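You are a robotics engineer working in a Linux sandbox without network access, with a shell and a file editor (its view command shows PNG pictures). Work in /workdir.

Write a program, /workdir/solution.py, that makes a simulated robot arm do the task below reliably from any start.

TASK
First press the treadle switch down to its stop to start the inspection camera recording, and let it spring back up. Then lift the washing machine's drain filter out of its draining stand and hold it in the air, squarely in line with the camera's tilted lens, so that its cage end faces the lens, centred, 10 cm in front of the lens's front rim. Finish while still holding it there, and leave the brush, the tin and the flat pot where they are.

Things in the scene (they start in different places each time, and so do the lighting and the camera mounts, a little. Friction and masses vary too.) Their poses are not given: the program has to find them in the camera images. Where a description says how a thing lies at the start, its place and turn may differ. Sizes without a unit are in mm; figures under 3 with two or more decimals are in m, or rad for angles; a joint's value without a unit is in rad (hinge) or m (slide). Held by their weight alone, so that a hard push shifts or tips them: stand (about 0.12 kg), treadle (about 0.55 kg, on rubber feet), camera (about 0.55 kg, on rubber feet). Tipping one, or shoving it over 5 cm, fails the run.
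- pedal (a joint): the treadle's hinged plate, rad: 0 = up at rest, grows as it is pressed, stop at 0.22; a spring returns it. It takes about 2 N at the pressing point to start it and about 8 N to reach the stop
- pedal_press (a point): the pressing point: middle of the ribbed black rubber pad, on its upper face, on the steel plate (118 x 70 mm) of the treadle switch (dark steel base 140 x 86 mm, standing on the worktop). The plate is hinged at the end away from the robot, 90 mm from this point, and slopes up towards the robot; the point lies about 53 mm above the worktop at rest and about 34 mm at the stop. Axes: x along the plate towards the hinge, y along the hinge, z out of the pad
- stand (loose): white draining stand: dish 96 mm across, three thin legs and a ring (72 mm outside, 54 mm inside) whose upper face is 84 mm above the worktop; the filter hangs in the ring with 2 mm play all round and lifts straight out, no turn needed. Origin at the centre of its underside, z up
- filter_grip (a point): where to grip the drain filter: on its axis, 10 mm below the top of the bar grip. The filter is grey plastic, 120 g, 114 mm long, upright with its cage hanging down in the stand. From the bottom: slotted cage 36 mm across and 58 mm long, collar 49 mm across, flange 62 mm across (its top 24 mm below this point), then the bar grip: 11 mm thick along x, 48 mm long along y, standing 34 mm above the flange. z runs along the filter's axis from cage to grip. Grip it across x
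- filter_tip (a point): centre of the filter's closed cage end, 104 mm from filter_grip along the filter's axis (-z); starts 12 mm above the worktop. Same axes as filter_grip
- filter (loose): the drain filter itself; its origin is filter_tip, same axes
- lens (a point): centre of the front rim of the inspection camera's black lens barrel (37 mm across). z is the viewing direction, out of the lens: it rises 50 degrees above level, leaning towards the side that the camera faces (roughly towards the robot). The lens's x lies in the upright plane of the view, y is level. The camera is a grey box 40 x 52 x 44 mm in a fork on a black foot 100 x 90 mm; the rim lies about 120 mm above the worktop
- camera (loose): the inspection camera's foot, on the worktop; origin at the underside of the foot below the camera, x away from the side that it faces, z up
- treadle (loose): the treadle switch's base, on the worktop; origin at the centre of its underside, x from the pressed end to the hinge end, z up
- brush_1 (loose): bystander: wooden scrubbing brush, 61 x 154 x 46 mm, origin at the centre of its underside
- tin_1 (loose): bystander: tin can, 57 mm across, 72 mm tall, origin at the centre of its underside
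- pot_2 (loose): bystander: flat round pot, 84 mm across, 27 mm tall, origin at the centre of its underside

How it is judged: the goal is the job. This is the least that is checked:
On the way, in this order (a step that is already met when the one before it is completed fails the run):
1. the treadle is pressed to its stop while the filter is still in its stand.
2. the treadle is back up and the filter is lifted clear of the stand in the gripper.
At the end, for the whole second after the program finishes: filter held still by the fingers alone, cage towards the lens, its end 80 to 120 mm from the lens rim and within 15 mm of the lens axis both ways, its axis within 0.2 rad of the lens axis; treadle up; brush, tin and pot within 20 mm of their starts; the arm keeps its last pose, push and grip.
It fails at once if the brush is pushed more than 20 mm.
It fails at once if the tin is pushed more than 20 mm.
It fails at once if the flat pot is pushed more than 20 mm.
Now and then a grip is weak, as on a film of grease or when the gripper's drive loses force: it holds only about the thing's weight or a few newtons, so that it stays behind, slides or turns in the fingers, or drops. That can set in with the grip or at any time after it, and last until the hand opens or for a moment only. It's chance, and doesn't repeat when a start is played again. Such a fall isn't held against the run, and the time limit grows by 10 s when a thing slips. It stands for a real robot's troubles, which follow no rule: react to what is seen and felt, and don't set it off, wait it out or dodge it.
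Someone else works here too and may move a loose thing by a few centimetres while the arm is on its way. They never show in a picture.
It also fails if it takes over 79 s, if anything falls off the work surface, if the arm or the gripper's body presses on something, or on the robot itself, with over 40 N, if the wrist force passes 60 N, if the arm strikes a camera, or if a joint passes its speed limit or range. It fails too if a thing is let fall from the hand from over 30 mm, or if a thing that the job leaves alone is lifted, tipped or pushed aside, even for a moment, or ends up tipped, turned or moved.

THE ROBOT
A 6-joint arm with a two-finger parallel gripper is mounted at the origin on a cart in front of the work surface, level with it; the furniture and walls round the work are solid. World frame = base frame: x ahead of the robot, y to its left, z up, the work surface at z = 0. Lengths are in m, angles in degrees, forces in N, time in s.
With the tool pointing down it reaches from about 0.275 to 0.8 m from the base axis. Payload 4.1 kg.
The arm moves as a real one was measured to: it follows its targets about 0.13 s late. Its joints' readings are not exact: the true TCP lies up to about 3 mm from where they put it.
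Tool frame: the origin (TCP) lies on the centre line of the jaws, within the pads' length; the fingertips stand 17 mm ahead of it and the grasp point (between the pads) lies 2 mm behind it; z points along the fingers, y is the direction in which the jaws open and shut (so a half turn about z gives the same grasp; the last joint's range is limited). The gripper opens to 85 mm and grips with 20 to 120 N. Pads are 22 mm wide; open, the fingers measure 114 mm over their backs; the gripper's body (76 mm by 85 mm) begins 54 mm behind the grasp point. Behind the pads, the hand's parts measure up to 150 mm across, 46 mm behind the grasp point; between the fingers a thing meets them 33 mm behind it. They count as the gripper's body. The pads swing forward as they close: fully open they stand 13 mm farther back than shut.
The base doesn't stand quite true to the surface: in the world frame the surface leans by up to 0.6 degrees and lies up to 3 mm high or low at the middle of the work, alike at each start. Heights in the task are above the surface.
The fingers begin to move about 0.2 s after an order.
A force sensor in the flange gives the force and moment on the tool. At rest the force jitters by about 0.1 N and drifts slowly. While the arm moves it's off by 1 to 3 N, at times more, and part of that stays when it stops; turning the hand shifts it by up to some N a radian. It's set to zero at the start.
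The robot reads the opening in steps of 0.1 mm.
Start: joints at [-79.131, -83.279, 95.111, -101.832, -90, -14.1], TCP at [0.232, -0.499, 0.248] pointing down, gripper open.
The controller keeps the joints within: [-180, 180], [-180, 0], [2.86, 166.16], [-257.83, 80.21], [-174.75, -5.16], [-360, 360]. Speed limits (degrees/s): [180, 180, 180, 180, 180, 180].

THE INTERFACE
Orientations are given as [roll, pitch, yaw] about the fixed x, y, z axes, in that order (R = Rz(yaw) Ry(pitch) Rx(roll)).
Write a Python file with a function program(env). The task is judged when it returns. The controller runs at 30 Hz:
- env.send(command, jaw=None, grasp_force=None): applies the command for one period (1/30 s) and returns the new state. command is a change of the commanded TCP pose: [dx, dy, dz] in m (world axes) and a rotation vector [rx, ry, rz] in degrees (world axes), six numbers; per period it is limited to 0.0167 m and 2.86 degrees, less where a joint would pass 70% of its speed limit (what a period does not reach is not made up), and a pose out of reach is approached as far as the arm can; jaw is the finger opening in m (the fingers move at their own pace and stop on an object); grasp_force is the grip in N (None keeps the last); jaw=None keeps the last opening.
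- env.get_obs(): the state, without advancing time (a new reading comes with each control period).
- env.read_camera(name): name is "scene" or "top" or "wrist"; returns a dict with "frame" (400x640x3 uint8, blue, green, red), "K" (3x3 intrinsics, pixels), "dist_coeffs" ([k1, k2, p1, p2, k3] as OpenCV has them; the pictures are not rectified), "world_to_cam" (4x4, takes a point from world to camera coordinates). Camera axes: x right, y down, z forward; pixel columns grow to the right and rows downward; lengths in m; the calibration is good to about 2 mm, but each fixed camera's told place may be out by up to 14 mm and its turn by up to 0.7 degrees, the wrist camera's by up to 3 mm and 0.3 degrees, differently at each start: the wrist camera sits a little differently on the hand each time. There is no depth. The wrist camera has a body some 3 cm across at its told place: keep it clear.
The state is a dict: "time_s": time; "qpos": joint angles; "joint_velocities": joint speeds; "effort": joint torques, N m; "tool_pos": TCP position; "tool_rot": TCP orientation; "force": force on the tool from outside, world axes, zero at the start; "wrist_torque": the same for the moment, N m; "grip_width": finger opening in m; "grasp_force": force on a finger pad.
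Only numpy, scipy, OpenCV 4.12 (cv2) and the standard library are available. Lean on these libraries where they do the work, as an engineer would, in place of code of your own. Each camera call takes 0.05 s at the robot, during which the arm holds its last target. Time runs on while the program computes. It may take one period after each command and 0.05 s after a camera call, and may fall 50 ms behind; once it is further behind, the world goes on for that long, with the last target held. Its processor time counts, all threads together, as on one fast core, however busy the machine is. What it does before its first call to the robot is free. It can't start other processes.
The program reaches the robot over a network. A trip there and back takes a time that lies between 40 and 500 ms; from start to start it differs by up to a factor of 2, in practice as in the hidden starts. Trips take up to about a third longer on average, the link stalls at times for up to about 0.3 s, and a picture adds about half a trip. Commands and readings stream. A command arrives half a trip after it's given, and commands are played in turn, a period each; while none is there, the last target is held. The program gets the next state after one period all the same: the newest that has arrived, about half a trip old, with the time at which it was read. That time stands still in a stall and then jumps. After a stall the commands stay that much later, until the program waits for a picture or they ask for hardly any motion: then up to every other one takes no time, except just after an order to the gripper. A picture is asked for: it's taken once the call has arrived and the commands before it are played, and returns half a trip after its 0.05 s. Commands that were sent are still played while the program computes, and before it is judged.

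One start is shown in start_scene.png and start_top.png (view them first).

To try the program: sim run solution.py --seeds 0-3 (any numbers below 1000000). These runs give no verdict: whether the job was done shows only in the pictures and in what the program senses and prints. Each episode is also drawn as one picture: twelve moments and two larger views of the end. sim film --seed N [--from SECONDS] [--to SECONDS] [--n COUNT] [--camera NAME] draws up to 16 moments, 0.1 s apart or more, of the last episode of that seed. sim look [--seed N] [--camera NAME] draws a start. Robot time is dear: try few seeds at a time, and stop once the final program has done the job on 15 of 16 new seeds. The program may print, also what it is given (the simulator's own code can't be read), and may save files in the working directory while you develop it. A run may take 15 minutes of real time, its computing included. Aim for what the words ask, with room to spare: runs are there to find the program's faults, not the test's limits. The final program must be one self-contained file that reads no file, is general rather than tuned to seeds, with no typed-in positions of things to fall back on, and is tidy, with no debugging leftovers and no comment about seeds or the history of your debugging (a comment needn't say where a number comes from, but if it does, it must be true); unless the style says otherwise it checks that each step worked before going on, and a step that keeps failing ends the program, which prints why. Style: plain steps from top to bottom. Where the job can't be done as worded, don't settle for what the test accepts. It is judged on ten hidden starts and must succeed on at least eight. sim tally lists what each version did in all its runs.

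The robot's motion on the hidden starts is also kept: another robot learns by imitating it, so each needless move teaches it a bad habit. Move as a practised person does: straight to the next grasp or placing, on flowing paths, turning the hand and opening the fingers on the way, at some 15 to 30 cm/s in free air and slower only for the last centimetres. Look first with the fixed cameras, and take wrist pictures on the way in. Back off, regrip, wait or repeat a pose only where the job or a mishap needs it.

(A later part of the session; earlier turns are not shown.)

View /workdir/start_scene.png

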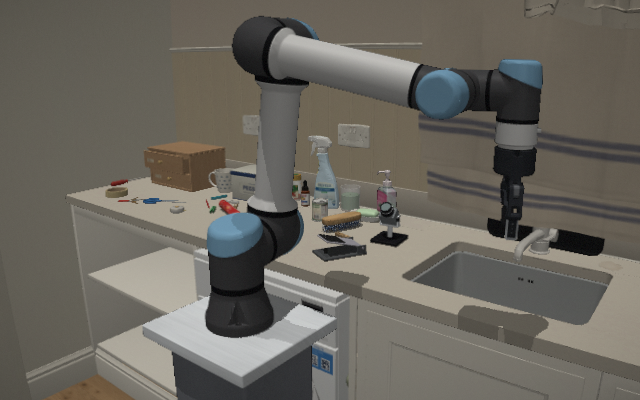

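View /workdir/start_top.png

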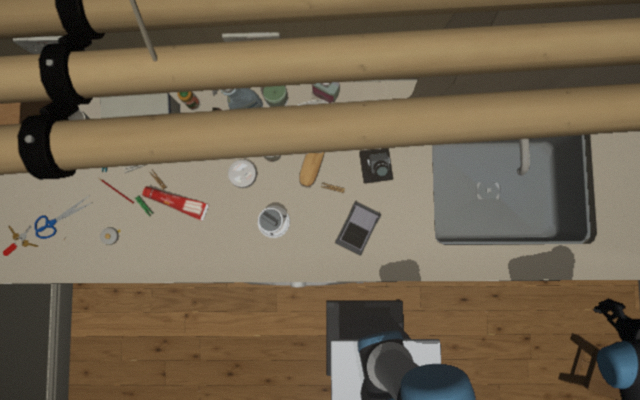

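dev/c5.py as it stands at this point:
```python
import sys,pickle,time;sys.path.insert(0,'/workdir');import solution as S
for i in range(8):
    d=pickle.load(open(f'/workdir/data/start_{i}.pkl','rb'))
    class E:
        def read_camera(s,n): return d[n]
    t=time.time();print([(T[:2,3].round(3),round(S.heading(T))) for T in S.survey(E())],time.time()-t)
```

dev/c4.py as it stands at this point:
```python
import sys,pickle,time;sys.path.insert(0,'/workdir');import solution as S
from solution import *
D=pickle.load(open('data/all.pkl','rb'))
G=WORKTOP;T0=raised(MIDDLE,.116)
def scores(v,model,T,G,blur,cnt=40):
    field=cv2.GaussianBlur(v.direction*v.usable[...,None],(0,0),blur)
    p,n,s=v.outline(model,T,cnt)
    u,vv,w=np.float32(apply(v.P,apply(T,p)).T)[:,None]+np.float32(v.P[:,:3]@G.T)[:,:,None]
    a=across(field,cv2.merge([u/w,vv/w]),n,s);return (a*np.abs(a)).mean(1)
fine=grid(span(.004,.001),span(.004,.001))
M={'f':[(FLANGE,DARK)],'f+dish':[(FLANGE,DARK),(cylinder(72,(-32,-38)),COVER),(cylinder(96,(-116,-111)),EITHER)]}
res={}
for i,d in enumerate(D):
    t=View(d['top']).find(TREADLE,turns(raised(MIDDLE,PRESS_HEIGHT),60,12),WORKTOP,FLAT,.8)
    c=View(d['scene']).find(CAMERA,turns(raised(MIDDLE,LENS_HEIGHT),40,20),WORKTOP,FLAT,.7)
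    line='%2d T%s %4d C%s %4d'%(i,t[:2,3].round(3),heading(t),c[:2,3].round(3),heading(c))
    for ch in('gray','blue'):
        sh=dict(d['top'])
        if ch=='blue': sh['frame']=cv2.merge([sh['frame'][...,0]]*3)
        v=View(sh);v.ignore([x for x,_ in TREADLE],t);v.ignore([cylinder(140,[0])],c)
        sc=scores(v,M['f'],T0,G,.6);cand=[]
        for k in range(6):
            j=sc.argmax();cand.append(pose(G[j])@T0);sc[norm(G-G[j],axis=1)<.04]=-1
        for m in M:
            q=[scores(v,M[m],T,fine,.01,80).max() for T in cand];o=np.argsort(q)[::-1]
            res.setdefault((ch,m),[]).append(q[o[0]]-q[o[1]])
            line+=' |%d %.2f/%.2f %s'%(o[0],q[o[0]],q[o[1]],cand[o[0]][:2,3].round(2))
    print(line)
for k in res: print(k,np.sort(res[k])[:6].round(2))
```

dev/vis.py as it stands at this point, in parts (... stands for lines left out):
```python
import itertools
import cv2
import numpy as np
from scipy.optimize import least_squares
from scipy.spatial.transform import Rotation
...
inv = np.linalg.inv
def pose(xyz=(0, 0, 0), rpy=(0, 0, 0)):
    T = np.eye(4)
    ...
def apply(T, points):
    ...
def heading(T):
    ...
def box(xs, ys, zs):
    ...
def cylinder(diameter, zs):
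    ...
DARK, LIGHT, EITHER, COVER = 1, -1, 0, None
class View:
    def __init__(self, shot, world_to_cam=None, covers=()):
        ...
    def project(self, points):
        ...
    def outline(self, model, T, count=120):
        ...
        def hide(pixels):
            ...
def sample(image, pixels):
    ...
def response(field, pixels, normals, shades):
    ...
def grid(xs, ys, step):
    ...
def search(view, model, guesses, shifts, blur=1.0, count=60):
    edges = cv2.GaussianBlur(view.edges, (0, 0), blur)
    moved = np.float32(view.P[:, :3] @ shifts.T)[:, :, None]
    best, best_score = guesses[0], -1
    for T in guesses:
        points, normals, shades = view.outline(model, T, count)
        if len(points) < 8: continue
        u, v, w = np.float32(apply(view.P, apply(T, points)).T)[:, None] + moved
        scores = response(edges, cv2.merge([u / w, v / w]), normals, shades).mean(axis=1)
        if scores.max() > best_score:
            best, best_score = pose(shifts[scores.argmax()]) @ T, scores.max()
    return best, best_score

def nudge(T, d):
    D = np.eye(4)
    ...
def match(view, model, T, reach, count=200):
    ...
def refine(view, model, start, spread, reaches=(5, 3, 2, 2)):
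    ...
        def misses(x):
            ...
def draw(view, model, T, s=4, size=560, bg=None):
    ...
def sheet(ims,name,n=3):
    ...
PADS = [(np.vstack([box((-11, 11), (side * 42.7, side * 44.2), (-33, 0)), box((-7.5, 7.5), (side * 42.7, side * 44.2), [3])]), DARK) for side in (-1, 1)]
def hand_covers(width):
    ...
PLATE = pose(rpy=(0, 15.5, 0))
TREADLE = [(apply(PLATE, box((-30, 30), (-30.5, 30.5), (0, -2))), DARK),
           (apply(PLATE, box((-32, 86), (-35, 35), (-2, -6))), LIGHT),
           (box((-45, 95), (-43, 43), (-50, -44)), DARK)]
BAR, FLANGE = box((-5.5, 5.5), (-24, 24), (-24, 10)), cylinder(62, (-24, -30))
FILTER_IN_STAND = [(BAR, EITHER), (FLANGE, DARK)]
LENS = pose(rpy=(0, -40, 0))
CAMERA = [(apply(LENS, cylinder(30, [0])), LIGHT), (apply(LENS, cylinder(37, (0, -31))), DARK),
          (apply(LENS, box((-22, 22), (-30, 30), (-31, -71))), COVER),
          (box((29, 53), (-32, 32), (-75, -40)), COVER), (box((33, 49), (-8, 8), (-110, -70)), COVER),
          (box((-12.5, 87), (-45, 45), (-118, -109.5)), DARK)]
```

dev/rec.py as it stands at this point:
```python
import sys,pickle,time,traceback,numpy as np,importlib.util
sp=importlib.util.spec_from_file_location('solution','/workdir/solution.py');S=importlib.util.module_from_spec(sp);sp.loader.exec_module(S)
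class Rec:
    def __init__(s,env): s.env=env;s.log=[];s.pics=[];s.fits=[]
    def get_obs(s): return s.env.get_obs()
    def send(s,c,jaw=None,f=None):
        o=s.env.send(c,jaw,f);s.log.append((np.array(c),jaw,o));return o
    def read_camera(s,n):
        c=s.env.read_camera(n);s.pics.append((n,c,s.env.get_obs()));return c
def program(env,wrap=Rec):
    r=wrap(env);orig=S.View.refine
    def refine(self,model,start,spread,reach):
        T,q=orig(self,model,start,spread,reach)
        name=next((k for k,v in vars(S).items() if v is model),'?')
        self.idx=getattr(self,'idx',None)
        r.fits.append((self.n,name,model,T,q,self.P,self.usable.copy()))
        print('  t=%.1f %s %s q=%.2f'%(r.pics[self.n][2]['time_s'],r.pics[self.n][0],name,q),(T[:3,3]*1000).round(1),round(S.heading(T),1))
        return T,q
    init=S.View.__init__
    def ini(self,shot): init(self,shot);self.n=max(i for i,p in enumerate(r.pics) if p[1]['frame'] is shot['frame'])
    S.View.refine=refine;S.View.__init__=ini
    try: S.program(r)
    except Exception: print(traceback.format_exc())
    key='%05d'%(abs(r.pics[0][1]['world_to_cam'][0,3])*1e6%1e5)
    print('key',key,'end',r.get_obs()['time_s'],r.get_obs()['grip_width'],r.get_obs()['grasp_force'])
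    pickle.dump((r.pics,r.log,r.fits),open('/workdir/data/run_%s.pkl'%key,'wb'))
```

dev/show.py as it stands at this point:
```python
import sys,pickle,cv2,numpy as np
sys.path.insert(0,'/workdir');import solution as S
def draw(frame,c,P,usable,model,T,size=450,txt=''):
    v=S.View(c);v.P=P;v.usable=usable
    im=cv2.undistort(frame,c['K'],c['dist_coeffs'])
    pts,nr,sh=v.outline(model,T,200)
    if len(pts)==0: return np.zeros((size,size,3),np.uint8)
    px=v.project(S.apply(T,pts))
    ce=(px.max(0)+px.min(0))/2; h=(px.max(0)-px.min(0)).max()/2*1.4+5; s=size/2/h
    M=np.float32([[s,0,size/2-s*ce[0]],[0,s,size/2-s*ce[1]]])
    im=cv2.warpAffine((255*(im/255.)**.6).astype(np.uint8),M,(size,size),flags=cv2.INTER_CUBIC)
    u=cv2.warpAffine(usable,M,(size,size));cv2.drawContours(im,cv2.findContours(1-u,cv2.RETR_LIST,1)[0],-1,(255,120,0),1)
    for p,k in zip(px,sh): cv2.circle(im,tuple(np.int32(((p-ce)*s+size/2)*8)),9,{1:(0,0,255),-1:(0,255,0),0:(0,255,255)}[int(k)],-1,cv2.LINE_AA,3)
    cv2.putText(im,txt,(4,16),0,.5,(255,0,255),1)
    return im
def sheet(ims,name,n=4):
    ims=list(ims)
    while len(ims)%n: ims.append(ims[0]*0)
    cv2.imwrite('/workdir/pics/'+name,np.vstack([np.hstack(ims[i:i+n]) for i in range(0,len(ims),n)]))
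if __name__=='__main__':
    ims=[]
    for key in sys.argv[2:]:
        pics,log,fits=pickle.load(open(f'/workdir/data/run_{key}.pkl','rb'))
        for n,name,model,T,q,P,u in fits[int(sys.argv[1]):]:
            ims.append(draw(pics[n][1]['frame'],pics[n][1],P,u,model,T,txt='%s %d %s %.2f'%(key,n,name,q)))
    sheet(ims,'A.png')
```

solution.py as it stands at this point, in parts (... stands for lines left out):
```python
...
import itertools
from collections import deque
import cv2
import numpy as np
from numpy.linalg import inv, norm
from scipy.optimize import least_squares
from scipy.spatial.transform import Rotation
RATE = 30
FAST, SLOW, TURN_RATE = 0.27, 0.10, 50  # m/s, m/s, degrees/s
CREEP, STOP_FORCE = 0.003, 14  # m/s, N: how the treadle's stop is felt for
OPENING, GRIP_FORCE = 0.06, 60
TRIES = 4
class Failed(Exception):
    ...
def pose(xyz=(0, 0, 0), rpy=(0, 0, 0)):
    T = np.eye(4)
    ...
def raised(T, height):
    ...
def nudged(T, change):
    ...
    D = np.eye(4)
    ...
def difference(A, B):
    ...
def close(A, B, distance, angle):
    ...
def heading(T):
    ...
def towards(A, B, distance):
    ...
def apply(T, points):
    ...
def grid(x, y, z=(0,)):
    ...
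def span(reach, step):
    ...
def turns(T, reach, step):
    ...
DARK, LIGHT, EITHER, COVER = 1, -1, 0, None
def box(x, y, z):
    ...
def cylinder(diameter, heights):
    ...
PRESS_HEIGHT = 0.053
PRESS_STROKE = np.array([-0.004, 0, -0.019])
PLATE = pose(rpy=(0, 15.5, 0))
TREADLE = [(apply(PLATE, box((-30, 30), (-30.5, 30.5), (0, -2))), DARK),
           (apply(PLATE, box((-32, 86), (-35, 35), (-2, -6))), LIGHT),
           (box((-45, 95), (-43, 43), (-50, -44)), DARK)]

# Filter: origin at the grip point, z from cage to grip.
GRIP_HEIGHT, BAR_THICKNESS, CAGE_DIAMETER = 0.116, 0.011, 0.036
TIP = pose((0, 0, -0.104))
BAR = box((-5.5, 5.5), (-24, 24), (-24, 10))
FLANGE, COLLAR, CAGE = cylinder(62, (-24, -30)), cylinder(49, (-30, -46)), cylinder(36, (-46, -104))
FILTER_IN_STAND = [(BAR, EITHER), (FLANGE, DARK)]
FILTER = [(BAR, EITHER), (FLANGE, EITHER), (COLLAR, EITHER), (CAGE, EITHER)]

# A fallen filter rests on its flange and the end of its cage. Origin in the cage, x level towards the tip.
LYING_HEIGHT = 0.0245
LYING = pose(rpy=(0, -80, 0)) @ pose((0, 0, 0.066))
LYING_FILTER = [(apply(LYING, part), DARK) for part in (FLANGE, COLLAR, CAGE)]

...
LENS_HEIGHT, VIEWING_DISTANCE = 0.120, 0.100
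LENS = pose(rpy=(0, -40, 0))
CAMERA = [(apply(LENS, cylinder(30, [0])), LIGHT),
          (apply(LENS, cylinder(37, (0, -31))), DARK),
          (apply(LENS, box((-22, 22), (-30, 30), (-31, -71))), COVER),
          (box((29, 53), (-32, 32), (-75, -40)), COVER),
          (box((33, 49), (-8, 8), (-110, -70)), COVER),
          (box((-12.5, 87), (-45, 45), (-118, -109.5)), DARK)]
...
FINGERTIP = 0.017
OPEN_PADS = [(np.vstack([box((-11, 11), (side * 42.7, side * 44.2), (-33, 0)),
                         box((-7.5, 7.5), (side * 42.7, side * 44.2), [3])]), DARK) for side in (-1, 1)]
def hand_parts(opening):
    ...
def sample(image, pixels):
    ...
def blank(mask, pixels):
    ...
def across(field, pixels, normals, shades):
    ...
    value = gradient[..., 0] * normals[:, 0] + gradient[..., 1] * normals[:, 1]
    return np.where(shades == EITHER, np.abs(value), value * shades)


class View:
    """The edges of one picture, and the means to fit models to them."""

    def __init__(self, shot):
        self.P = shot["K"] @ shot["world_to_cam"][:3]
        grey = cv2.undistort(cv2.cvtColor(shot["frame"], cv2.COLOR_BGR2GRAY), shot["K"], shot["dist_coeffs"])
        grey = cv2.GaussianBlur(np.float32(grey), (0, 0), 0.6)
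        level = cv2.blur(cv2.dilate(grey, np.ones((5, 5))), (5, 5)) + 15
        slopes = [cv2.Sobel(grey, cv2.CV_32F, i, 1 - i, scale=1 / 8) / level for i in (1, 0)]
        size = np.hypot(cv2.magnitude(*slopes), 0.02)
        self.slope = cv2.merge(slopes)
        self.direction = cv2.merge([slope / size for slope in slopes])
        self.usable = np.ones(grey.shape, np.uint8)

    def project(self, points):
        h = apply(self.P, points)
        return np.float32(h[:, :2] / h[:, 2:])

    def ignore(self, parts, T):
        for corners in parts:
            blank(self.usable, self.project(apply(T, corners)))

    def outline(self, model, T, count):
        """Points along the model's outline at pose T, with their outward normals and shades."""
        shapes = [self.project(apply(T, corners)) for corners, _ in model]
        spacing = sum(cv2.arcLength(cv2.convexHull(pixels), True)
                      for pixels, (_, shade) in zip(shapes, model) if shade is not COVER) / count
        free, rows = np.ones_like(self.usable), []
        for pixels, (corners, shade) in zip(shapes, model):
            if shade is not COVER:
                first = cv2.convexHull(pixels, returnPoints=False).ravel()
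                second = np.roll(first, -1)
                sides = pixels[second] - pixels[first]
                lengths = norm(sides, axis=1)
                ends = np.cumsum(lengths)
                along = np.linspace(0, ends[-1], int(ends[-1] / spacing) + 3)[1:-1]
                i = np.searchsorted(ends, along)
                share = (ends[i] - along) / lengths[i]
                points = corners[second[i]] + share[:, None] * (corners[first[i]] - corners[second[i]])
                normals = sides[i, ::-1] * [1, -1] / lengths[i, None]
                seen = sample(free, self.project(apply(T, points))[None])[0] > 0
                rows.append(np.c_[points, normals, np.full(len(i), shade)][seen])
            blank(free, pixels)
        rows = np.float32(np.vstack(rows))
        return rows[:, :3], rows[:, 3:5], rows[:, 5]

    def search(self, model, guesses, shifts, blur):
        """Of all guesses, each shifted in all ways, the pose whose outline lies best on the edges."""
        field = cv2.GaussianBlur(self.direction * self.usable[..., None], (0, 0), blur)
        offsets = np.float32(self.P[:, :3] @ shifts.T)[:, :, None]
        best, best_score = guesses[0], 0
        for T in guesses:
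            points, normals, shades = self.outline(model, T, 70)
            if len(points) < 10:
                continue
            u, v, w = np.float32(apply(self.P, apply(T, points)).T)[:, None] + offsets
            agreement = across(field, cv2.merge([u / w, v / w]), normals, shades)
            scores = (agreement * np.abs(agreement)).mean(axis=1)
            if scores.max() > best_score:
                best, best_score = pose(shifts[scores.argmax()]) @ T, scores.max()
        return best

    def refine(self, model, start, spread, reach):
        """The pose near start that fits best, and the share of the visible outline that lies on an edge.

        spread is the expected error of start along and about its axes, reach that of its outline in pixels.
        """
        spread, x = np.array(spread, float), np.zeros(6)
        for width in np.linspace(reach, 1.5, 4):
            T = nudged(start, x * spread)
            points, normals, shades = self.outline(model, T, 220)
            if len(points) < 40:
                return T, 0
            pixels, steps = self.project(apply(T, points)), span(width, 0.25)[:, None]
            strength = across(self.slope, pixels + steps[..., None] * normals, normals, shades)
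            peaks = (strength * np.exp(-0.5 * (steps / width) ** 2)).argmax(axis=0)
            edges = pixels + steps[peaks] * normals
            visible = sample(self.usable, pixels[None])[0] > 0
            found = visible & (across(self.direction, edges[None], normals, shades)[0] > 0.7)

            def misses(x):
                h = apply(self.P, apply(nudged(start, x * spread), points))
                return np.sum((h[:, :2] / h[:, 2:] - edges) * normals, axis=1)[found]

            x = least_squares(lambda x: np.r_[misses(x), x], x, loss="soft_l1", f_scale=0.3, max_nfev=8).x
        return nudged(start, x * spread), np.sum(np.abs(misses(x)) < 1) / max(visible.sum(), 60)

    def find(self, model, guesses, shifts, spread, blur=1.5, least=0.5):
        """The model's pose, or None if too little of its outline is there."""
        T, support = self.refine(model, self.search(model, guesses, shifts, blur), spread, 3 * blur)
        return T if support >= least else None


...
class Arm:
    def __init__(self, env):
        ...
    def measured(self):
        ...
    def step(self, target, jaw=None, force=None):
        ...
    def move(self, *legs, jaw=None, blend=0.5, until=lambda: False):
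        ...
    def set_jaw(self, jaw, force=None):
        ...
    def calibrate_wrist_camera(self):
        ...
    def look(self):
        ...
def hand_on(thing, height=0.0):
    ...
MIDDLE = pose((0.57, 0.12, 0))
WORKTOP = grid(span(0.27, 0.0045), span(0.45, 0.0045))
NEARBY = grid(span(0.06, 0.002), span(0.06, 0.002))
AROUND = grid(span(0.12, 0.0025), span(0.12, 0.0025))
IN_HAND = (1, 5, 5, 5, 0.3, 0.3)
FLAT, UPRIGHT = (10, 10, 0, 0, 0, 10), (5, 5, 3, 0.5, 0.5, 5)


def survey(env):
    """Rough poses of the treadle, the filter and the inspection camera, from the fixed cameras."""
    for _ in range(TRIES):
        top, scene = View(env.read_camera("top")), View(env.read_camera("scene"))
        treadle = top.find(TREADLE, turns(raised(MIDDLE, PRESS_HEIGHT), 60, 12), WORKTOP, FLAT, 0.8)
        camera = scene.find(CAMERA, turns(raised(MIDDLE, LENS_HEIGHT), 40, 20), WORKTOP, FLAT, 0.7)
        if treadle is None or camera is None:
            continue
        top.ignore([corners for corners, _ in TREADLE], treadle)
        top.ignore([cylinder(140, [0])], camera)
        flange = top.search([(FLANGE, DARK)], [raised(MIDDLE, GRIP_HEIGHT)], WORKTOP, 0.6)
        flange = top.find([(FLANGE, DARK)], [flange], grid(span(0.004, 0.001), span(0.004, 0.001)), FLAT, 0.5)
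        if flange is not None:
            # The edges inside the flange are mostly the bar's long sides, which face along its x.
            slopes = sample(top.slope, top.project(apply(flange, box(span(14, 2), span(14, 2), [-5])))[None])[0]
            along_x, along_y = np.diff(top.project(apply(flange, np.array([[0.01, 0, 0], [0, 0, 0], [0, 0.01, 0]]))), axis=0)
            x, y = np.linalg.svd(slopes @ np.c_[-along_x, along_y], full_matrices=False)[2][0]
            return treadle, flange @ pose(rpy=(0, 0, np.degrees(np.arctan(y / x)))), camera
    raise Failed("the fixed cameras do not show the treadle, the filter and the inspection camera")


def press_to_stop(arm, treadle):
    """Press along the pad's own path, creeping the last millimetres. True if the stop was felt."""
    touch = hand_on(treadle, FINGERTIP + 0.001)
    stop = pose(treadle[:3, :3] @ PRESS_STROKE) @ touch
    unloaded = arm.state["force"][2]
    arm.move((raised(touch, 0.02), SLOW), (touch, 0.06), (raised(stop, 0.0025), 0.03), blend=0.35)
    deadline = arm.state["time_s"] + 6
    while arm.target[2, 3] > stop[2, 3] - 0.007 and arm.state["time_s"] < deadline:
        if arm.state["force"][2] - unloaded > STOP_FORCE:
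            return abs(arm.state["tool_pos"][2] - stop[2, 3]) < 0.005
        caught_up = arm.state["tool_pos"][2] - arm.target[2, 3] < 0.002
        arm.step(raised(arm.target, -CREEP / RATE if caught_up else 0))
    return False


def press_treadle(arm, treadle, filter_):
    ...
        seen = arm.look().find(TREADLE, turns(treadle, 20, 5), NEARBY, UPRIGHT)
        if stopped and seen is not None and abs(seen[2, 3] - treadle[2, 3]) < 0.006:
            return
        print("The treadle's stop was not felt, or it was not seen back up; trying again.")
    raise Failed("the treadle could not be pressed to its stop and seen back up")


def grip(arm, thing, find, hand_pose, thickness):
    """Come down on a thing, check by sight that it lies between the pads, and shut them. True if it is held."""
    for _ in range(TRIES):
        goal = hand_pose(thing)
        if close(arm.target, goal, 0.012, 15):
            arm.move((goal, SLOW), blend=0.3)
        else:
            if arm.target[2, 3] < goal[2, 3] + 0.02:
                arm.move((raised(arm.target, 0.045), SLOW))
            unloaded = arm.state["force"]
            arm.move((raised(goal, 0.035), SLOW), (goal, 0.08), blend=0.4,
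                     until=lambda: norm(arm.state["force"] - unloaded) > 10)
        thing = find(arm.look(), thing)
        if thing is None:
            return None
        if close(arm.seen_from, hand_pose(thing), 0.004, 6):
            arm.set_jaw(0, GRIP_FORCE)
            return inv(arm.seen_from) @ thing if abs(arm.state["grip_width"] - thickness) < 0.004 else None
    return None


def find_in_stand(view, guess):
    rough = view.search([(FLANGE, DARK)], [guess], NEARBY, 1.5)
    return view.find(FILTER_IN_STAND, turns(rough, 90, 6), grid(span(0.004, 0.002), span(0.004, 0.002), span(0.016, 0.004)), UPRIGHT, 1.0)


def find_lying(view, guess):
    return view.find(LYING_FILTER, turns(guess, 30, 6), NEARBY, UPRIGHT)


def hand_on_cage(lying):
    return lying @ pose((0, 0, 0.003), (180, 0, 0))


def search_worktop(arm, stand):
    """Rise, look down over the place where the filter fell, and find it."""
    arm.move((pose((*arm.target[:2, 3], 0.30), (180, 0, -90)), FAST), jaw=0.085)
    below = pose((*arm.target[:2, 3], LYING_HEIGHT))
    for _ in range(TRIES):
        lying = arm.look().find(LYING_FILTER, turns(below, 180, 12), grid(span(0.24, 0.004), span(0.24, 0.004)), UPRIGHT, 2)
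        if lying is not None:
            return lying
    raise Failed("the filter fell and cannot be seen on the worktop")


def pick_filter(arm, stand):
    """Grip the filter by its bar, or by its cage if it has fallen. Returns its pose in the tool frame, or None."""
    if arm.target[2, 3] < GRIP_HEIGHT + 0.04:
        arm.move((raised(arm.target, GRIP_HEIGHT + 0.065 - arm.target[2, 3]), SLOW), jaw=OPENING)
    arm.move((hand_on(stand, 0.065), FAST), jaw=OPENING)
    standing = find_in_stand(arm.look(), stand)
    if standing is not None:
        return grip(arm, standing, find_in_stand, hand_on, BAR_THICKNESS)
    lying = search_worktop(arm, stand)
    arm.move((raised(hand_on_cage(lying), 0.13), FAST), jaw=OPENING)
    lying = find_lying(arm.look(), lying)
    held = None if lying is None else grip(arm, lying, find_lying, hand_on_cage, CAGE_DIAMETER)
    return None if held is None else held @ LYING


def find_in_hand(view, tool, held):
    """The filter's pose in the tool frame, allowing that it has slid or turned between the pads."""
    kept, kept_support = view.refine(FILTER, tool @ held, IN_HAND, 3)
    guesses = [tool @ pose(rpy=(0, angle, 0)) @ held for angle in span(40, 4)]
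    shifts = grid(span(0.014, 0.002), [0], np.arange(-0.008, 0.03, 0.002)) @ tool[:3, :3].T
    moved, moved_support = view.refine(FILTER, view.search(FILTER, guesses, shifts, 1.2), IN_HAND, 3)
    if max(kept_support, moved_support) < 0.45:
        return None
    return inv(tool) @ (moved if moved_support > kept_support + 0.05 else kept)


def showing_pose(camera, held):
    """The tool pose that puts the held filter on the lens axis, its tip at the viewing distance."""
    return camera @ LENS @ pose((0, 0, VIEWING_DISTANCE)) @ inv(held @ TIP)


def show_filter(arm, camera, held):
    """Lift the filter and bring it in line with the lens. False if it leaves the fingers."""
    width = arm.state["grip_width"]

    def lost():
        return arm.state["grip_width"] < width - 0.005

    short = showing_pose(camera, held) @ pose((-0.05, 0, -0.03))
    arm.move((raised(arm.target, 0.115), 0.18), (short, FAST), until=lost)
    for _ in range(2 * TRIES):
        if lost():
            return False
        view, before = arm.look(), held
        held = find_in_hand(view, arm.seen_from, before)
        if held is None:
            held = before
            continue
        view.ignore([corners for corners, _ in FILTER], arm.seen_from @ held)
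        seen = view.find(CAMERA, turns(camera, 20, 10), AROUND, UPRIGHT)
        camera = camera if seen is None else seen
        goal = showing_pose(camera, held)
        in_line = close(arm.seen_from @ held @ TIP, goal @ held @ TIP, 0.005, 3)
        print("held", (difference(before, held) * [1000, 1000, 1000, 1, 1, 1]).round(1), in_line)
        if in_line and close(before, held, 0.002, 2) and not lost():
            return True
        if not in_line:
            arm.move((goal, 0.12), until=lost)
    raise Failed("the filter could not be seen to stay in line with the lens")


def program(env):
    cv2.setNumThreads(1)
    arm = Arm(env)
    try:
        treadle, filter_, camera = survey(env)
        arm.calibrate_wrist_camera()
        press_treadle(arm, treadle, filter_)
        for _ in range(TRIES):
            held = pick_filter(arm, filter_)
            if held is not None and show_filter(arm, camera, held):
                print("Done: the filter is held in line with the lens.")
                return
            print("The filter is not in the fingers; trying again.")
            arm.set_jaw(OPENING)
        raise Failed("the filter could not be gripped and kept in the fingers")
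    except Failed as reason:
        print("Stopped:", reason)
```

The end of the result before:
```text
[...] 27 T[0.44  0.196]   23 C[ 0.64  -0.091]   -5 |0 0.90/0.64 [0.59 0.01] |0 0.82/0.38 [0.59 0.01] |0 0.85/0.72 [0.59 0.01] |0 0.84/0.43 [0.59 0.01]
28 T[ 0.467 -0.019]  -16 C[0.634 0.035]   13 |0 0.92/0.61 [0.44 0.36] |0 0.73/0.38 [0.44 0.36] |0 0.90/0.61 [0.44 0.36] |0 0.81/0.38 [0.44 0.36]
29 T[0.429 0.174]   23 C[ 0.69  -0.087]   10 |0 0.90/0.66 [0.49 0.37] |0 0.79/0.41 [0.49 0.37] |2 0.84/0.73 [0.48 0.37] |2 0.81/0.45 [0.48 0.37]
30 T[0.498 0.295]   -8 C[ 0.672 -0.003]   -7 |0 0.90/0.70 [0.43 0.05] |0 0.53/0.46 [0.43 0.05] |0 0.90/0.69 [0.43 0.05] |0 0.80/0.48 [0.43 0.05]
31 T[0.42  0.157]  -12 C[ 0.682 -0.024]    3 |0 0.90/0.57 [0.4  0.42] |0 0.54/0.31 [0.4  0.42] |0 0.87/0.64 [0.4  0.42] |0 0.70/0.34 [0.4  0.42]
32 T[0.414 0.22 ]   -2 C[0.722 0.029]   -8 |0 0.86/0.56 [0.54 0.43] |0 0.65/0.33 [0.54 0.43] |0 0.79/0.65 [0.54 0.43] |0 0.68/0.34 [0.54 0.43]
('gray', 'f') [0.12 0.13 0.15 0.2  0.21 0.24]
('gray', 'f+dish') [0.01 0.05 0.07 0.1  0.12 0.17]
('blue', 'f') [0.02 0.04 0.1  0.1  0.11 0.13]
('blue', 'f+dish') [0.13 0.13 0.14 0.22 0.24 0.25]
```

```bash
cd /workdir; cat > dev/c4.py <<'E'
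import sys,pickle,time;sys.path.insert(0,'/workdir');import solution as S
from solution import *
D=pickle.load(open('data/all.pkl','rb'))
T0=raised(MIDDLE,.116)
def scores(v,model,T,G,blur,cnt=40):
    field=cv2.GaussianBlur(v.direction*v.usable[...,None],(0,0),blur)
    p,n,s=v.outline(model,T,cnt)
    u,vv,w=np.float32(apply(v.P,apply(T,p)).T)[:,None]+np.float32(v.P[:,:3]@G.T)[:,:,None]
    a=across(field,cv2.merge([u/w,vv/w]),n,s);return (a*np.abs(a)).mean(1)
fine=grid(span(.004,.001),span(.004,.001))
M={'f':[(FLANGE,DARK)],'f+dish':[(FLANGE,DARK),(cylinder(72,(-32,-38)),COVER),(cylinder(96,(-116,-111)),EITHER)]}
try: TC=pickle.load(open('data/tc.pkl','rb'))
except: 
    TC=[(View(d['top']).find(TREADLE,turns(raised(MIDDLE,PRESS_HEIGHT),60,12),WORKTOP,FLAT,.8),View(d['scene']).find(CAMERA,turns(raised(MIDDLE,LENS_HEIGHT),40,20),WORKTOP,FLAT,.7)) for d in D];pickle.dump(TC,open('data/tc.pkl','wb'))
G=grid(span(.27,.0045),span(.45,.0045))
truth={8:(.44,.19)}
for wb in (0,.5,.75,1):
  rank=[];mg=[]
  for i,d in enumerate(D):
    t,c=TC[i];sh=dict(d['top']);f=sh['frame'];g=np.uint8(wb*f[...,0]+(1-wb)*f[...,1]+.5);sh['frame']=cv2.merge([g]*3)
    v=View(sh);v.ignore([x for x,_ in TREADLE],t);v.ignore([cylinder(140,[0])],c)
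    sc=scores(v,M['f'],T0,G,.4);cand=[]
    for k in range(12):
        j=sc.argmax();cand.append(pose(G[j])@T0);sc[norm(G-G[j],axis=1)<.02]=-1
    a=np.array([[scores(v,M[m],T,fine,.01,80) for T in cand] for m in M])
    Q=[a[0].max(1),a[1].max(1),(a[0]+a[1]).max(1)/2]
    if i not in truth: truth[i]=cand[Q[0].argmax()][:2,3]
    ok=np.array([norm(T[:2,3]-truth[i])<.015 for T in cand]);far=np.array([norm(T[:2,3]-truth[i])>.04 for T in cand])
    rank.append(ok.argmax() if ok.any() else 99);mg.append([(q[ok].max() if ok.any() else 0)-q[far].max() for q in Q])
  print(wb,sorted(rank)[-5:],np.sort(mg,axis=0)[:4].T.round(2).tolist())
E
python3 dev/c4.py
```

```text
0 [np.int64(0), np.int64(0), np.int64(0), np.int64(0), np.int64(4)] [[-0.10999999940395355, 0.10000000149011612, 0.10000000149011612, 0.14000000059604645], [0.0, 0.05999999865889549, 0.09000000357627869, 0.14000000059604645], [-0.009999999776482582, 0.11999999731779099, 0.11999999731779099, 0.1599999964237213]]
0.5 [np.int64(0), np.int64(0), np.int64(0), np.int64(0), np.int64(2)] [[-0.029999999329447746, 0.07000000029802322, 0.10000000149011612, 0.14000000059604645], [0.05000000074505806, 0.10000000149011612, 0.12999999523162842, 0.14000000059604645], [0.019999999552965164, 0.12999999523162842, 0.17000000178813934, 0.18000000715255737]]
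0.75 [np.int64(0), np.int64(0), np.int64(0), np.int64(1), np.int64(1)] [[-0.009999999776482582, 0.05999999865889549, 0.10000000149011612, 0.12999999523162842], [0.07000000029802322, 0.10000000149011612, 0.10999999940395355, 0.18000000715255737], [0.07999999821186066, 0.17000000178813934, 0.18000000715255737, 0.18000000715255737]]
1 [np.int64(0), np.int64(0), np.int64(0), np.int64(1), np.int64(1)] [[0.009999999776482582, 0.03999999910593033, 0.10000000149011612, 0.11999999731779099], [0.03999999910593033, 0.12999999523162842, 0.2199999988079071, 0.23999999463558197], [0.12999999523162842, 0.1599999964237213, 0.17000000178813934, 0.1899999976158142]]
```

```bash
cd /workdir; python3 - <<'E'
s=open('solution.py').read()
def rep(a,b):
    global s
    assert s.count(a)==1,(a,s.count(a)); s=s.replace(a,b)
rep('''    def __init__(self, shot):
        self.P = shot["K"] @ shot["world_to_cam"][:3]
        grey = cv2.undistort(cv2.cvtColor(shot["frame"], cv2.COLOR_BGR2GRAY), shot["K"], shot["dist_coeffs"])
        grey = cv2.GaussianBlur(np.float32(grey), (0, 0), 0.6)
''','''    def __init__(self, shot, blue_only=False):
        self.P = shot["K"] @ shot["world_to_cam"][:3]
        grey = shot["frame"][..., 0] if blue_only else cv2.cvtColor(shot["frame"], cv2.COLOR_BGR2GRAY)
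        grey = cv2.GaussianBlur(cv2.undistort(np.float32(grey), shot["K"], shot["dist_coeffs"]), (0, 0), 0.6)
''')
rep('''        """Points along the model's outline at pose T, with their outward normals and shades."""
        shapes = [self.project(apply(T, corners)) for corners, _ in model]
        spacing = sum(cv2.arcLength(cv2.convexHull(pixels), True)
                      for pixels, (_, shade) in zip(shapes, model) if shade is not COVER) / count
        free, rows = np.ones_like(self.usable), []
        for pixels, (corners, shade) in zip(shapes, model):
''','''        """Up to count points round each part of the model at pose T, with their outward normals and shades."""
        free, rows = np.ones_like(self.usable), []
        for corners, shade in model:
            pixels = self.project(apply(T, corners))
''')
rep("along = np.linspace(0, ends[-1], int(ends[-1] / spacing) + 3)[1:-1]","along = (np.arange(count) + 0.5) * ends[-1] / count")
rep("np.full(len(i), shade)","np.full(count, shade)")
rep("self.outline(model, T, 70)","self.outline(model, T, 28)")
rep("self.outline(model, T, 220)","self.outline(model, T, 90)")
rep('''the pose whose outline lies best on the edges."""''','''the pose whose outline lies best on the edges, and its score."""''')
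rep("        return best\n","        return best, best_score\n")
rep('''blur=1.5, least=0.5):''','''blur=1.5):''')
rep('''self.search(model, guesses, shifts, blur), spread, 3 * blur)
        return T if support >= least else None''','''self.search(model, guesses, shifts, blur)[0], spread, 3 * blur)
        return T if support >= 0.65 else None''')
rep('''    def outline(self''','''    def shows(self, T):
        """Whether the origin of T falls within the picture."""
        return sample(np.ones_like(self.usable), self.project(T[None, :3, 3])[None])[0, 0] > 0

    def outline(self''')
rep("FILTER_IN_STAND = [(BAR, EITHER), (FLANGE, DARK)]","FLANGE_ON_RING = [(FLANGE, DARK)]\nFLANGE_AND_DISH = [(FLANGE, DARK), (cylinder(72, (-32, -38)), COVER), (cylinder(96, (-111, -116)), EITHER)]\nFILTER_IN_STAND = [(BAR, EITHER), (FLANGE, DARK)]")
a=s.index("def survey");b=s.index("def press_to_stop")
s=s[:a]+'''def spot_filter(top):
    """Of the best few dark discs in the top picture, the one that also has the stand's dish round it."""
    shifts, candidates = WORKTOP, []
    for _ in range(6):
        disc, _ = top.search(FLANGE_ON_RING, [raised(MIDDLE, GRIP_HEIGHT)], shifts, 0.4)
        candidates.append(top.search(FLANGE_AND_DISH, [disc], grid(span(0.004, 0.001), span(0.004, 0.001)), 0.1))
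        shifts = shifts[norm((MIDDLE - disc)[:2, 3] + shifts[:, :2], axis=1) > 0.02]
    flange, score = max(candidates, key=lambda candidate: candidate[1])
    if score < 0.45:
        return None
    # The edges inside the flange are mostly the bar's long sides, which face along the filter's x.
    slopes = sample(top.slope, top.project(apply(flange, box(span(14, 2), span(14, 2), [-5])))[None])[0]
    centre, *ends = top.project(apply(flange, np.array([[0, 0, 0], [0.01, 0, 0], [0, 0.01, 0]])))
    x, y = np.linalg.svd(slopes @ (ends - centre).T, full_matrices=False)[2][0]
    return flange @ pose(rpy=(0, 0, (np.degrees(np.arctan2(y, x)) + 90) % 180 - 90))


def survey(env):
    """Rough poses of the treadle, the filter and the inspection camera, from the fixed cameras."""
    for _ in range(TRIES):
        top, scene = env.read_camera("top"), env.read_camera("scene")
        treadle = View(top).find(TREADLE, turns(raised(MIDDLE, PRESS_HEIGHT), 60, 12), WORKTOP, FLAT, 0.8)
        camera = View(scene).find(CAMERA, turns(raised(MIDDLE, LENS_HEIGHT), 40, 20), WORKTOP, FLAT, 0.7)
        if treadle is None or camera is None:
            continue
        blue = View(top, blue_only=True)  # the white stand shows best against the beige worktop in blue
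        blue.ignore([corners for corners, _ in TREADLE], treadle)
        blue.ignore([cylinder(100, [0])], camera)
        filter_ = spot_filter(blue)
        if filter_ is not None:
            return treadle, filter_, camera
    raise Failed("the fixed cameras do not show the treadle, the filter and the inspection camera")


'''+s[b:]
a=s.index("def grip(arm")
s=s[:a]+'''def grip(arm, thing, find, hand_pose, thickness):
    """Come down on a thing, see that it lies between the pads, and shut them. Its pose in the tool frame, or None."""
    for _ in range(TRIES):
        goal, unloaded = hand_pose(thing), arm.state["force"]
        legs = [(raised(goal, 0.035), SLOW), (goal, 0.08)]
        if close(arm.target, goal, 0.012, 15):
            legs = legs[1:]
        elif arm.target[2, 3] < goal[2, 3] + 0.02:
            legs = [(raised(arm.target, 0.045), SLOW)] + legs
        arm.move(*legs, blend=0.4, until=lambda: norm(arm.state["force"] - unloaded) > 10)
        thing = find(arm.look(), thing)
        if thing is None:
            break
        if close(arm.seen_from, hand_pose(thing), 0.004, 6):
            arm.set_jaw(0, GRIP_FORCE)
            if abs(arm.state["grip_width"] - thickness) < 0.004:
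                return inv(arm.seen_from) @ thing
            arm.set_jaw(OPENING)
    arm.move((raised(arm.target, 0.065), SLOW))
    return None


def find_in_stand(view, guess):
    """The filter in its stand, where it may also sit high after falling back."""
    flange, _ = view.search(FLANGE_ON_RING, [guess, raised(guess, 0.012)], NEARBY, 1.5)
    shifts = grid(span(0.004, 0.002), span(0.004, 0.002), span(0.012, 0.004))
    return view.find(FILTER_IN_STAND, turns(flange, 90, 6), shifts, UPRIGHT, 1.0)


def find_lying(view, guess):
    return view.find(LYING_FILTER, turns(guess, 30, 6), NEARBY, UPRIGHT)


def hand_on_cage(lying):
    return lying @ pose((0, 0, 0.003), (180, 0, 0))


def pick_from_worktop(arm):
    """Look down over the place where the filter fell, and grip it by its cage."""
    arm.move((pose((*arm.target[:2, 3], 0.30), (180, 0, -90)), FAST), jaw=0.085)
    below = pose((*arm.target[:2, 3], LYING_HEIGHT))
    lying = arm.look().find(LYING_FILTER, turns(below, 180, 12), grid(span(0.24, 0.004), span(0.24, 0.004)), UPRIGHT, 2)
    if lying is not None:
        arm.move((raised(hand_on_cage(lying), 0.13), FAST), jaw=OPENING)
        lying = find_lying(arm.look(), lying)
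    return None if lying is None else grip(arm, lying, find_lying, hand_on_cage, CAGE_DIAMETER)


def find_in_hand(view, model, tool, held):
    """The filter's pose in the tool frame, allowing that it has slid or turned between the pads."""
    kept, kept_support = view.refine(model, tool @ held, IN_HAND, 3)
    guesses = [tool @ pose(rpy=(0, angle, 0)) @ held for angle in span(40, 4)]
    shifts = grid(span(0.014, 0.002), [0], np.arange(-0.008, 0.03, 0.002)) @ tool[:3, :3].T
    moved, moved_support = view.refine(model, view.search(model, guesses, shifts, 1.2)[0], IN_HAND, 3)
    if max(kept_support, moved_support) < 0.45:
        return None
    return inv(tool) @ (moved if moved_support > kept_support + 0.05 else kept)


def showing_pose(camera, held):
    """The tool pose that puts the held filter on the lens axis, its tip at the viewing distance."""
    return camera @ LENS @ pose((0, 0, VIEWING_DISTANCE)) @ inv(held @ TIP)


def show_filter(arm, camera, held, model, lookout):
    """Lift the filter and bring it in line with the lens. False if it leaves the fingers.

    lookout is the pose, relative to the final one, from which the wrist camera sees the lens past the filter.
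    """
    width = arm.state["grip_width"]

    def lost():
        return arm.state["grip_width"] < width - 0.005

    clear = raised(arm.target, CLEAR_HEIGHT - arm.target[2, 3])
    arm.move((clear, 0.18), (showing_pose(camera, held) @ lookout, FAST), until=lost)
    for _ in range(2 * TRIES):
        if lost():
            return False
        view, before = arm.look(), held
        held = find_in_hand(view, model, arm.seen_from, before)
        if held is None:
            held = before
            continue
        view.ignore([corners for corners, _ in model], arm.seen_from @ held)
        seen = view.find(CAMERA, turns(camera, 20, 10), AROUND, UPRIGHT) if view.shows(camera) else camera
        if seen is None:
            arm.move((raised(showing_pose(camera, held) @ lookout, 0.05), SLOW), until=lost)
            continue
        camera = seen
        goal = showing_pose(camera, held)
        print("held", (difference(before, held) * [1000, 1000, 1000, 1, 1, 1]).round(1))
        if not close(arm.seen_from @ held @ TIP, goal @ held @ TIP, 0.005, 3):
            arm.move((goal, 0.12), until=lost)
        elif close(before, held, 0.003, 2) and not lost():
            return True
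    raise Failed("the filter could not be seen to stay in line with the lens")


def present_filter(arm, filter_, camera):
    """Take the filter to the lens, starting again from wherever it is whenever it slips away."""
    in_stand = True
    for _ in range(GRIP_TRIES):
        if in_stand:
            arm.move((hand_on(filter_, 0.065), FAST), jaw=OPENING)
            seen = find_in_stand(arm.look(), filter_)
            in_stand = seen is not None
        if in_stand:
            filter_ = seen
            held = grip(arm, filter_, find_in_stand, hand_on, BAR_THICKNESS)
            if held is not None and show_filter(arm, camera, held, HELD_BY_BAR, pose((-0.05, 0, -0.03))):
                return
            in_stand = norm(difference(arm.target, filter_)[:2]) < 0.1
        else:
            held = pick_from_worktop(arm)
            if held is not None and show_filter(arm, camera, held @ LYING, HELD_BY_CAGE, pose((0, 0, -0.03), (0, 35, 0))):
                return
        print("The filter is not in the fingers; looking for it again.")
    raise Failed("the filter could not be found, gripped and kept in the fingers")


def program(env):
    cv2.setNumThreads(1)
    arm = Arm(env)
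    try:
        treadle, filter_, camera = survey(env)
        arm.calibrate_wrist_camera()
        press_treadle(arm, treadle, filter_)
        present_filter(arm, filter_, camera)
        print("Done: the treadle was pressed and the filter is held in line with the lens.")
    except Failed as reason:
        print("Stopped:", reason)
'''
rep("TRIES = 4","CLEAR_HEIGHT = 0.23  # of the tool, with the filter well out of its stand\nTRIES, GRIP_TRIES = 4, 6")
rep("FILTER = [(BAR, EITHER), (FLANGE, EITHER), (COLLAR, EITHER), (CAGE, EITHER)]","HELD_BY_BAR = [(part, EITHER) for part in (BAR, FLANGE, COLLAR, CAGE)]\nHELD_BY_CAGE = [(part, EITHER) for part in (CAGE, COLLAR, FLANGE)]")
open('solution.py','w').write(s)
E
cat > dev/c5.py <<'E'
import sys,pickle,time;sys.path.insert(0,'/workdir');import solution as S
o=S.View.refine;q=[]
def r(*a): x=o(*a);q.append(round(float(x[1]),2));return x
S.View.refine=r
for i,d in enumerate(pickle.load(open('data/all.pkl','rb'))):
    class E:
        def read_camera(s,n): return d[n]
    q.clear();t=time.time();print(i,*[(T[:2,3].round(3).tolist(),round(S.heading(T))) for T in S.survey(E())],q,round(time.time()-t,2))
E
python3 dev/c5.py
cat > dev/drop.py <<'E'
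import sys,importlib.util,numpy as np
sp=importlib.util.spec_from_file_location('rec','/workdir/dev/rec.py');R=importlib.util.module_from_spec(sp);sp.loader.exec_module(R)
class Drop(R.Rec):
    n=0;done=False
    def send(s,c,jaw=None,f=None):
        o=s.env.get_obs()
        if not s.done and .008<o['grip_width']<.013 and o['grasp_force']>2 and o['tool_pos'][2]>.235: s.done=True;s.n=12;print('INJECT drop',o['time_s'])
        if s.n: s.n-=1;jaw=.016 if s.n>4 else 0
        return super().send(c,jaw,f)
def program(env): R.program(env,Drop)
E
sim run dev/drop.py --seeds 7-8 | grep -v -e OPEN_PADS
```

```text
0 ([0.433, 0.329], 26) ([0.484, 0.039], -4) ([0.692, -0.083], 12) [0.89, 0.98] 0.38
1 ([0.447, 0.306], 24) ([0.444, 0.1], 14) ([0.715, -0.118], 15) [0.89, 1.0] 0.33
2 ([0.535, 0.36], -11) ([0.442, 0.184], -25) ([0.699, 0.035], 17) [0.85, 1.0] 0.32
3 ([0.494, -0.025], -8) ([0.402, 0.316], 0) ([0.639, -0.005], -7) [0.88, 0.98] 0.31
4 ([0.459, 0.057], -29) ([0.513, 0.234], -35) ([0.639, -0.032], -10) [0.87, 0.97] 0.33
5 ([0.467, 0.08], -46) ([0.413, 0.398], -15) ([0.709, -0.074], -3) [0.91, 0.97] 0.32
6 ([0.43, 0.256], -25) ([0.482, 0.043], -40) ([0.738, 0.118], -20) [0.93, 0.89] 0.33
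7 ([0.465, 0.231], 16) ([0.485, 0.441], -32) ([0.614, -0.086], 18) [0.92, 0.93] 0.33
8 ([0.468, 0.335], 6) ([0.446, 0.194], -7) ([0.688, 0.042], -11) [0.89, 0.98] 0.38
9 ([0.476, 0.372], -6) ([0.455, 0.183], -48) ([0.669, -0.065], -6) [0.87, 0.92] 0.33
10 ([0.406, 0.229], 12) ([0.581, 0.3], -46) ([0.673, -0.006], 10) [0.88, 0.99] 0.34
11 ([0.458, 0.349], -4) ([0.451, 0.071], -4) ([0.669, -0.073], -4) [0.85, 0.93] 0.35
12 ([0.388, 0.196], -5) ([0.501, -0.014], -19) ([0.682, 0.033], -9) [0.9, 0.98] 0.34
13 ([0.455, 0.324], -10) ([0.427, 0.121], 3) ([0.656, 0.05], -10) [0.89, 0.99] 0.33
14 ([0.454, 0.387], -14) ([0.481, 0.154], 6) ([0.699, -0.015], 15) [0.88, 1.0] 0.32
15 ([0.467, 0.411], 23) ([0.447, 0.2], -19) ([0.697, -0.026], -3) [0.87, 0.94] 0.33
16 ([0.382, 0.23], -2) ([0.507, 0.036], -18) ([0.73, -0.016], 16) [0.91, 0.89] 0.37
17 ([0.442, 0.078], -13) ([0.455, 0.42], 32) ([0.63, -0.061], 6) [0.93, 0.99] 0.32
18 ([0.519, 0.305], 7) ([0.552, 0.002], -3) ([0.655, -0.079], 0) [0.9, 0.93] 0.33
19 ([0.417, 0.193], 2) ([0.394, 0.35], 0) ([0.554, 0.015], 16) [0.88, 0.94] 0.34
20 ([0.371, 0.295], 8) ([0.451, 0.148], 33) ([0.595, 0.033], 7) [0.87, 0.98] 0.31
21 ([0.464, -0.005], -17) ([0.435, 0.426], 5) ([0.6, -0.012], -1) [0.91, 0.93] 0.34
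22 ([0.477, 0.017], -3) ([0.469, 0.274], -29) ([0.676, -0.08], -2) [0.89, 0.95] 0.33
23 ([0.533, 0.345], -17) ([0.431, 0.245], 58) ([0.722, -0.119], 16) [0.83, 0.95] 0.35
24 ([0.41, 0.106], 4) ([0.415, 0.286], 13) ([0.58, -0.061], 10) [0.9, 0.95] 0.34
25 ([0.458, 0.026], 21) ([0.541, 0.299], -4) ([0.56, -0.017], 3) [0.9, 0.92] 0.32
26 ([0.436, 0.167], 5) ([0.541, 0.342], -33) ([0.632, 0.05], 2) [0.84, 0.93] 0.33
27 ([0.44, 0.196], 24) ([0.59, 0.01], -13) ([0.639, -0.091], -5) [0.91, 0.91] 0.32
28 ([0.467, -0.019], -16) ([0.441, 0.362], 5) ([0.635, 0.035], 14) [0.88, 0.98] 0.32
29 ([0.429, 0.175], 24) ([0.487, 0.37], -17) ([0.69, -0.087], 11) [0.88, 0.92] 0.32
30 ([0.498, 0.295], -8) ([0.428, 0.046], -23) ([0.67, -0.004], -7) [0.85, 0.93] 0.32
31 ([0.42, 0.157], -12) ([0.398, 0.416], 13) ([0.682, -0.023], 3) [0.89, 0.97] 0.33
32 ([0.414, 0.22], -2) ([0.545, 0.426], -50) ([0.721, 0.028], -8) [0.88, 1.0] 0.33
seed 7: ran (2.48 s, 0.51 s of it while the program computed)
  peaks (forces smoothed over 0.04 s; joint_speed as a share of its limit): {'wrist_N': 0.02, 'joint_speed': 0.0}
  printed:
      t=0.2 top TREADLE q=0.92 [464.8 230.7  53. ] 16.3
      t=0.6 scene CAMERA q=0.93 [614.3 -86.5 120. ] 18.0
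    Traceback (most recent call last):
      File "/workdir/dev/rec.py", line 22, in program
        try: S.program(r)
             ~~~~~~~~~^^^
      File "/workdir/solution.py", line 538, in program
        treadle, filter_, camera = survey(env)
                                   ~~~~~~^^^^^
      File "/workdir/solution.py", line 369, in survey
        blue = View(top, blue_only=True)  # the white stand shows best against the beige worktop in blue
    TypeError: program.<locals>.ini() got an unexpected keyword argument 'blue_only'
    
    key 73052 end 1.1 0.085396 0.0
seed 8: ran (2.38 s, 0.52 s of it while the program computed)
  peaks (forces smoothed over 0.04 s; joint_speed as a share of its limit): {'wrist_N': 0.02, 'joint_speed': 0.0}
  printed:
      t=0.2 top TREADLE q=0.89 [468.2 334.5  53. ] 5.7
      t=0.5 scene CAMERA q=0.98 [688.   42.5 120. ] -10.8
    Traceback (most recent call last):
      File "/workdir/dev/rec.py", line 22, in program
        try: S.program(r)
             ~~~~~~~~~^^^
      File "/workdir/solution.py", line 538, in program
        treadle, filter_, camera = survey(env)
                                   ~~~~~~^^^^^
      File "/workdir/solution.py", line 369, in survey
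        blue = View(top, blue_only=True)  # the white stand shows best against the beige worktop in blue
    TypeError: program.<locals>.ini() got an unexpected keyword argument 'blue_only'
    
    key 93586 end 0.9917 0.085396 0.0
2 run
```

```bash
cd /workdir; sed -i 's/def ini(self,shot): init(self,shot)/def ini(self,shot,**k): init(self,shot,**k)/' dev/rec.py; sed -i 's/v.outline(model,T,200)/v.outline(model,T,70)/' dev/show.py; sim run dev/drop.py --seeds 7-8 | grep -v -e OPEN_PADS
```

```text
seed 7: ran (24.86 s, 2.74 s of it while the program computed)
  peaks (forces smoothed over 0.04 s; joint_speed as a share of its limit): {'wrist_N': 25.44, 'joint_speed': 0.38}
  printed:
      t=0.2 top TREADLE q=0.92 [464.8 230.7  53. ] 16.3
      t=0.6 scene CAMERA q=0.93 [614.3 -86.5 120. ] 18.0
      t=5.3 wrist TREADLE q=0.91 [460.2 234.1  50.3] 16.9
      t=9.4 wrist TREADLE q=0.86 [460.5 234.1  50.5] 17.0
      t=11.3 wrist FILTER_IN_STAND q=0.95 [481.2 443.9 111.2] -31.7
      t=13.0 wrist FILTER_IN_STAND q=0.96 [481.3 443.7 112.3] -31.7
    INJECT drop 15.3083
    The filter is not in the fingers; looking for it again.
      t=18.1 wrist LYING_FILTER q=0.40 [683.7 133.8  10.6] -113.8
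    The filter is not in the fingers; looking for it again.
      t=19.3 wrist LYING_FILTER q=0.39 [684.8 134.6   9.5] -114.3
    The filter is not in the fingers; looking for it again.
      t=20.5 wrist LYING_FILTER q=0.40 [684.2 134.2  10.3] -114.3
    The filter is not in the fingers; looking for it again.
      t=21.8 wrist LYING_FILTER q=0.39 [685.5 135.3   8.3] -114.4
    The filter is not in the fingers; looking for it again.
      t=23.0 wrist LYING_FILTER q=0.40 [683.8 133.7  11.2] -114.2
    The filter is not in the fingers; looking for it again.
    Stopped: the filter could not be found, gripped and kept in the fingers
    key 73052 end 23.4833 0.084952 0.0
seed 8: ran (23.8 s, 2.72 s of it while the program computed)
  peaks (forces smoothed over 0.04 s; joint_speed as a share of its limit): {'wrist_N': 22.2, 'joint_speed': 0.38}
  printed:
      t=0.2 top TREADLE q=0.89 [468.2 334.5  53. ] 5.7
      t=0.5 scene CAMERA q=0.98 [688.   42.5 120. ] -10.8
      t=5.6 wrist TREADLE q=0.92 [465.8 342.6  49.4] 6.7
      t=9.6 wrist TREADLE q=0.92 [465.6 342.4  49.7] 6.8
      t=10.8 wrist FILTER_IN_STAND q=0.97 [444.9 201.1 112.5] -4.8
      t=12.5 wrist FILTER_IN_STAND q=0.91 [445.1 201.4 113.1] -4.1
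    INJECT drop 14.5417
      t=15.6 wrist HELD_BY_BAR q=0.26 [554.8 123.7 289.8] -10.7
      t=15.6 wrist HELD_BY_BAR q=0.33 [563.6 106.4 276.9] -10.8
    The filter is not in the fingers; looking for it again.
      t=17.2 wrist LYING_FILTER q=0.33 [848.5 215.1 -90.1] 98.5
    The filter is not in the fingers; looking for it again.
      t=18.4 wrist LYING_FILTER q=0.37 [851.  218.  -95.3] 98.9
    The filter is not in the fingers; looking for it again.
      t=19.6 wrist LYING_FILTER q=0.37 [851.5 218.4 -96.2] 99.0
    The filter is not in the fingers; looking for it again.
      t=20.8 wrist LYING_FILTER q=0.37 [851.4 218.2 -95.7] 99.0
    The filter is not in the fingers; looking for it again.
      t=22.0 wrist LYING_FILTER q=0.37 [851.9 218.5 -96.8] 99.1
    The filter is not in the fingers; looking for it again.
    Stopped: the filter could not be found, gripped and kept in the fingers
    key 93586 end 22.4167 0.084952 0.0
seed 7 drawn, picture: /workdir/pics/film_46_7.png
seed 8 drawn, picture: /workdir/pics/film_46_8.png
2 run
```

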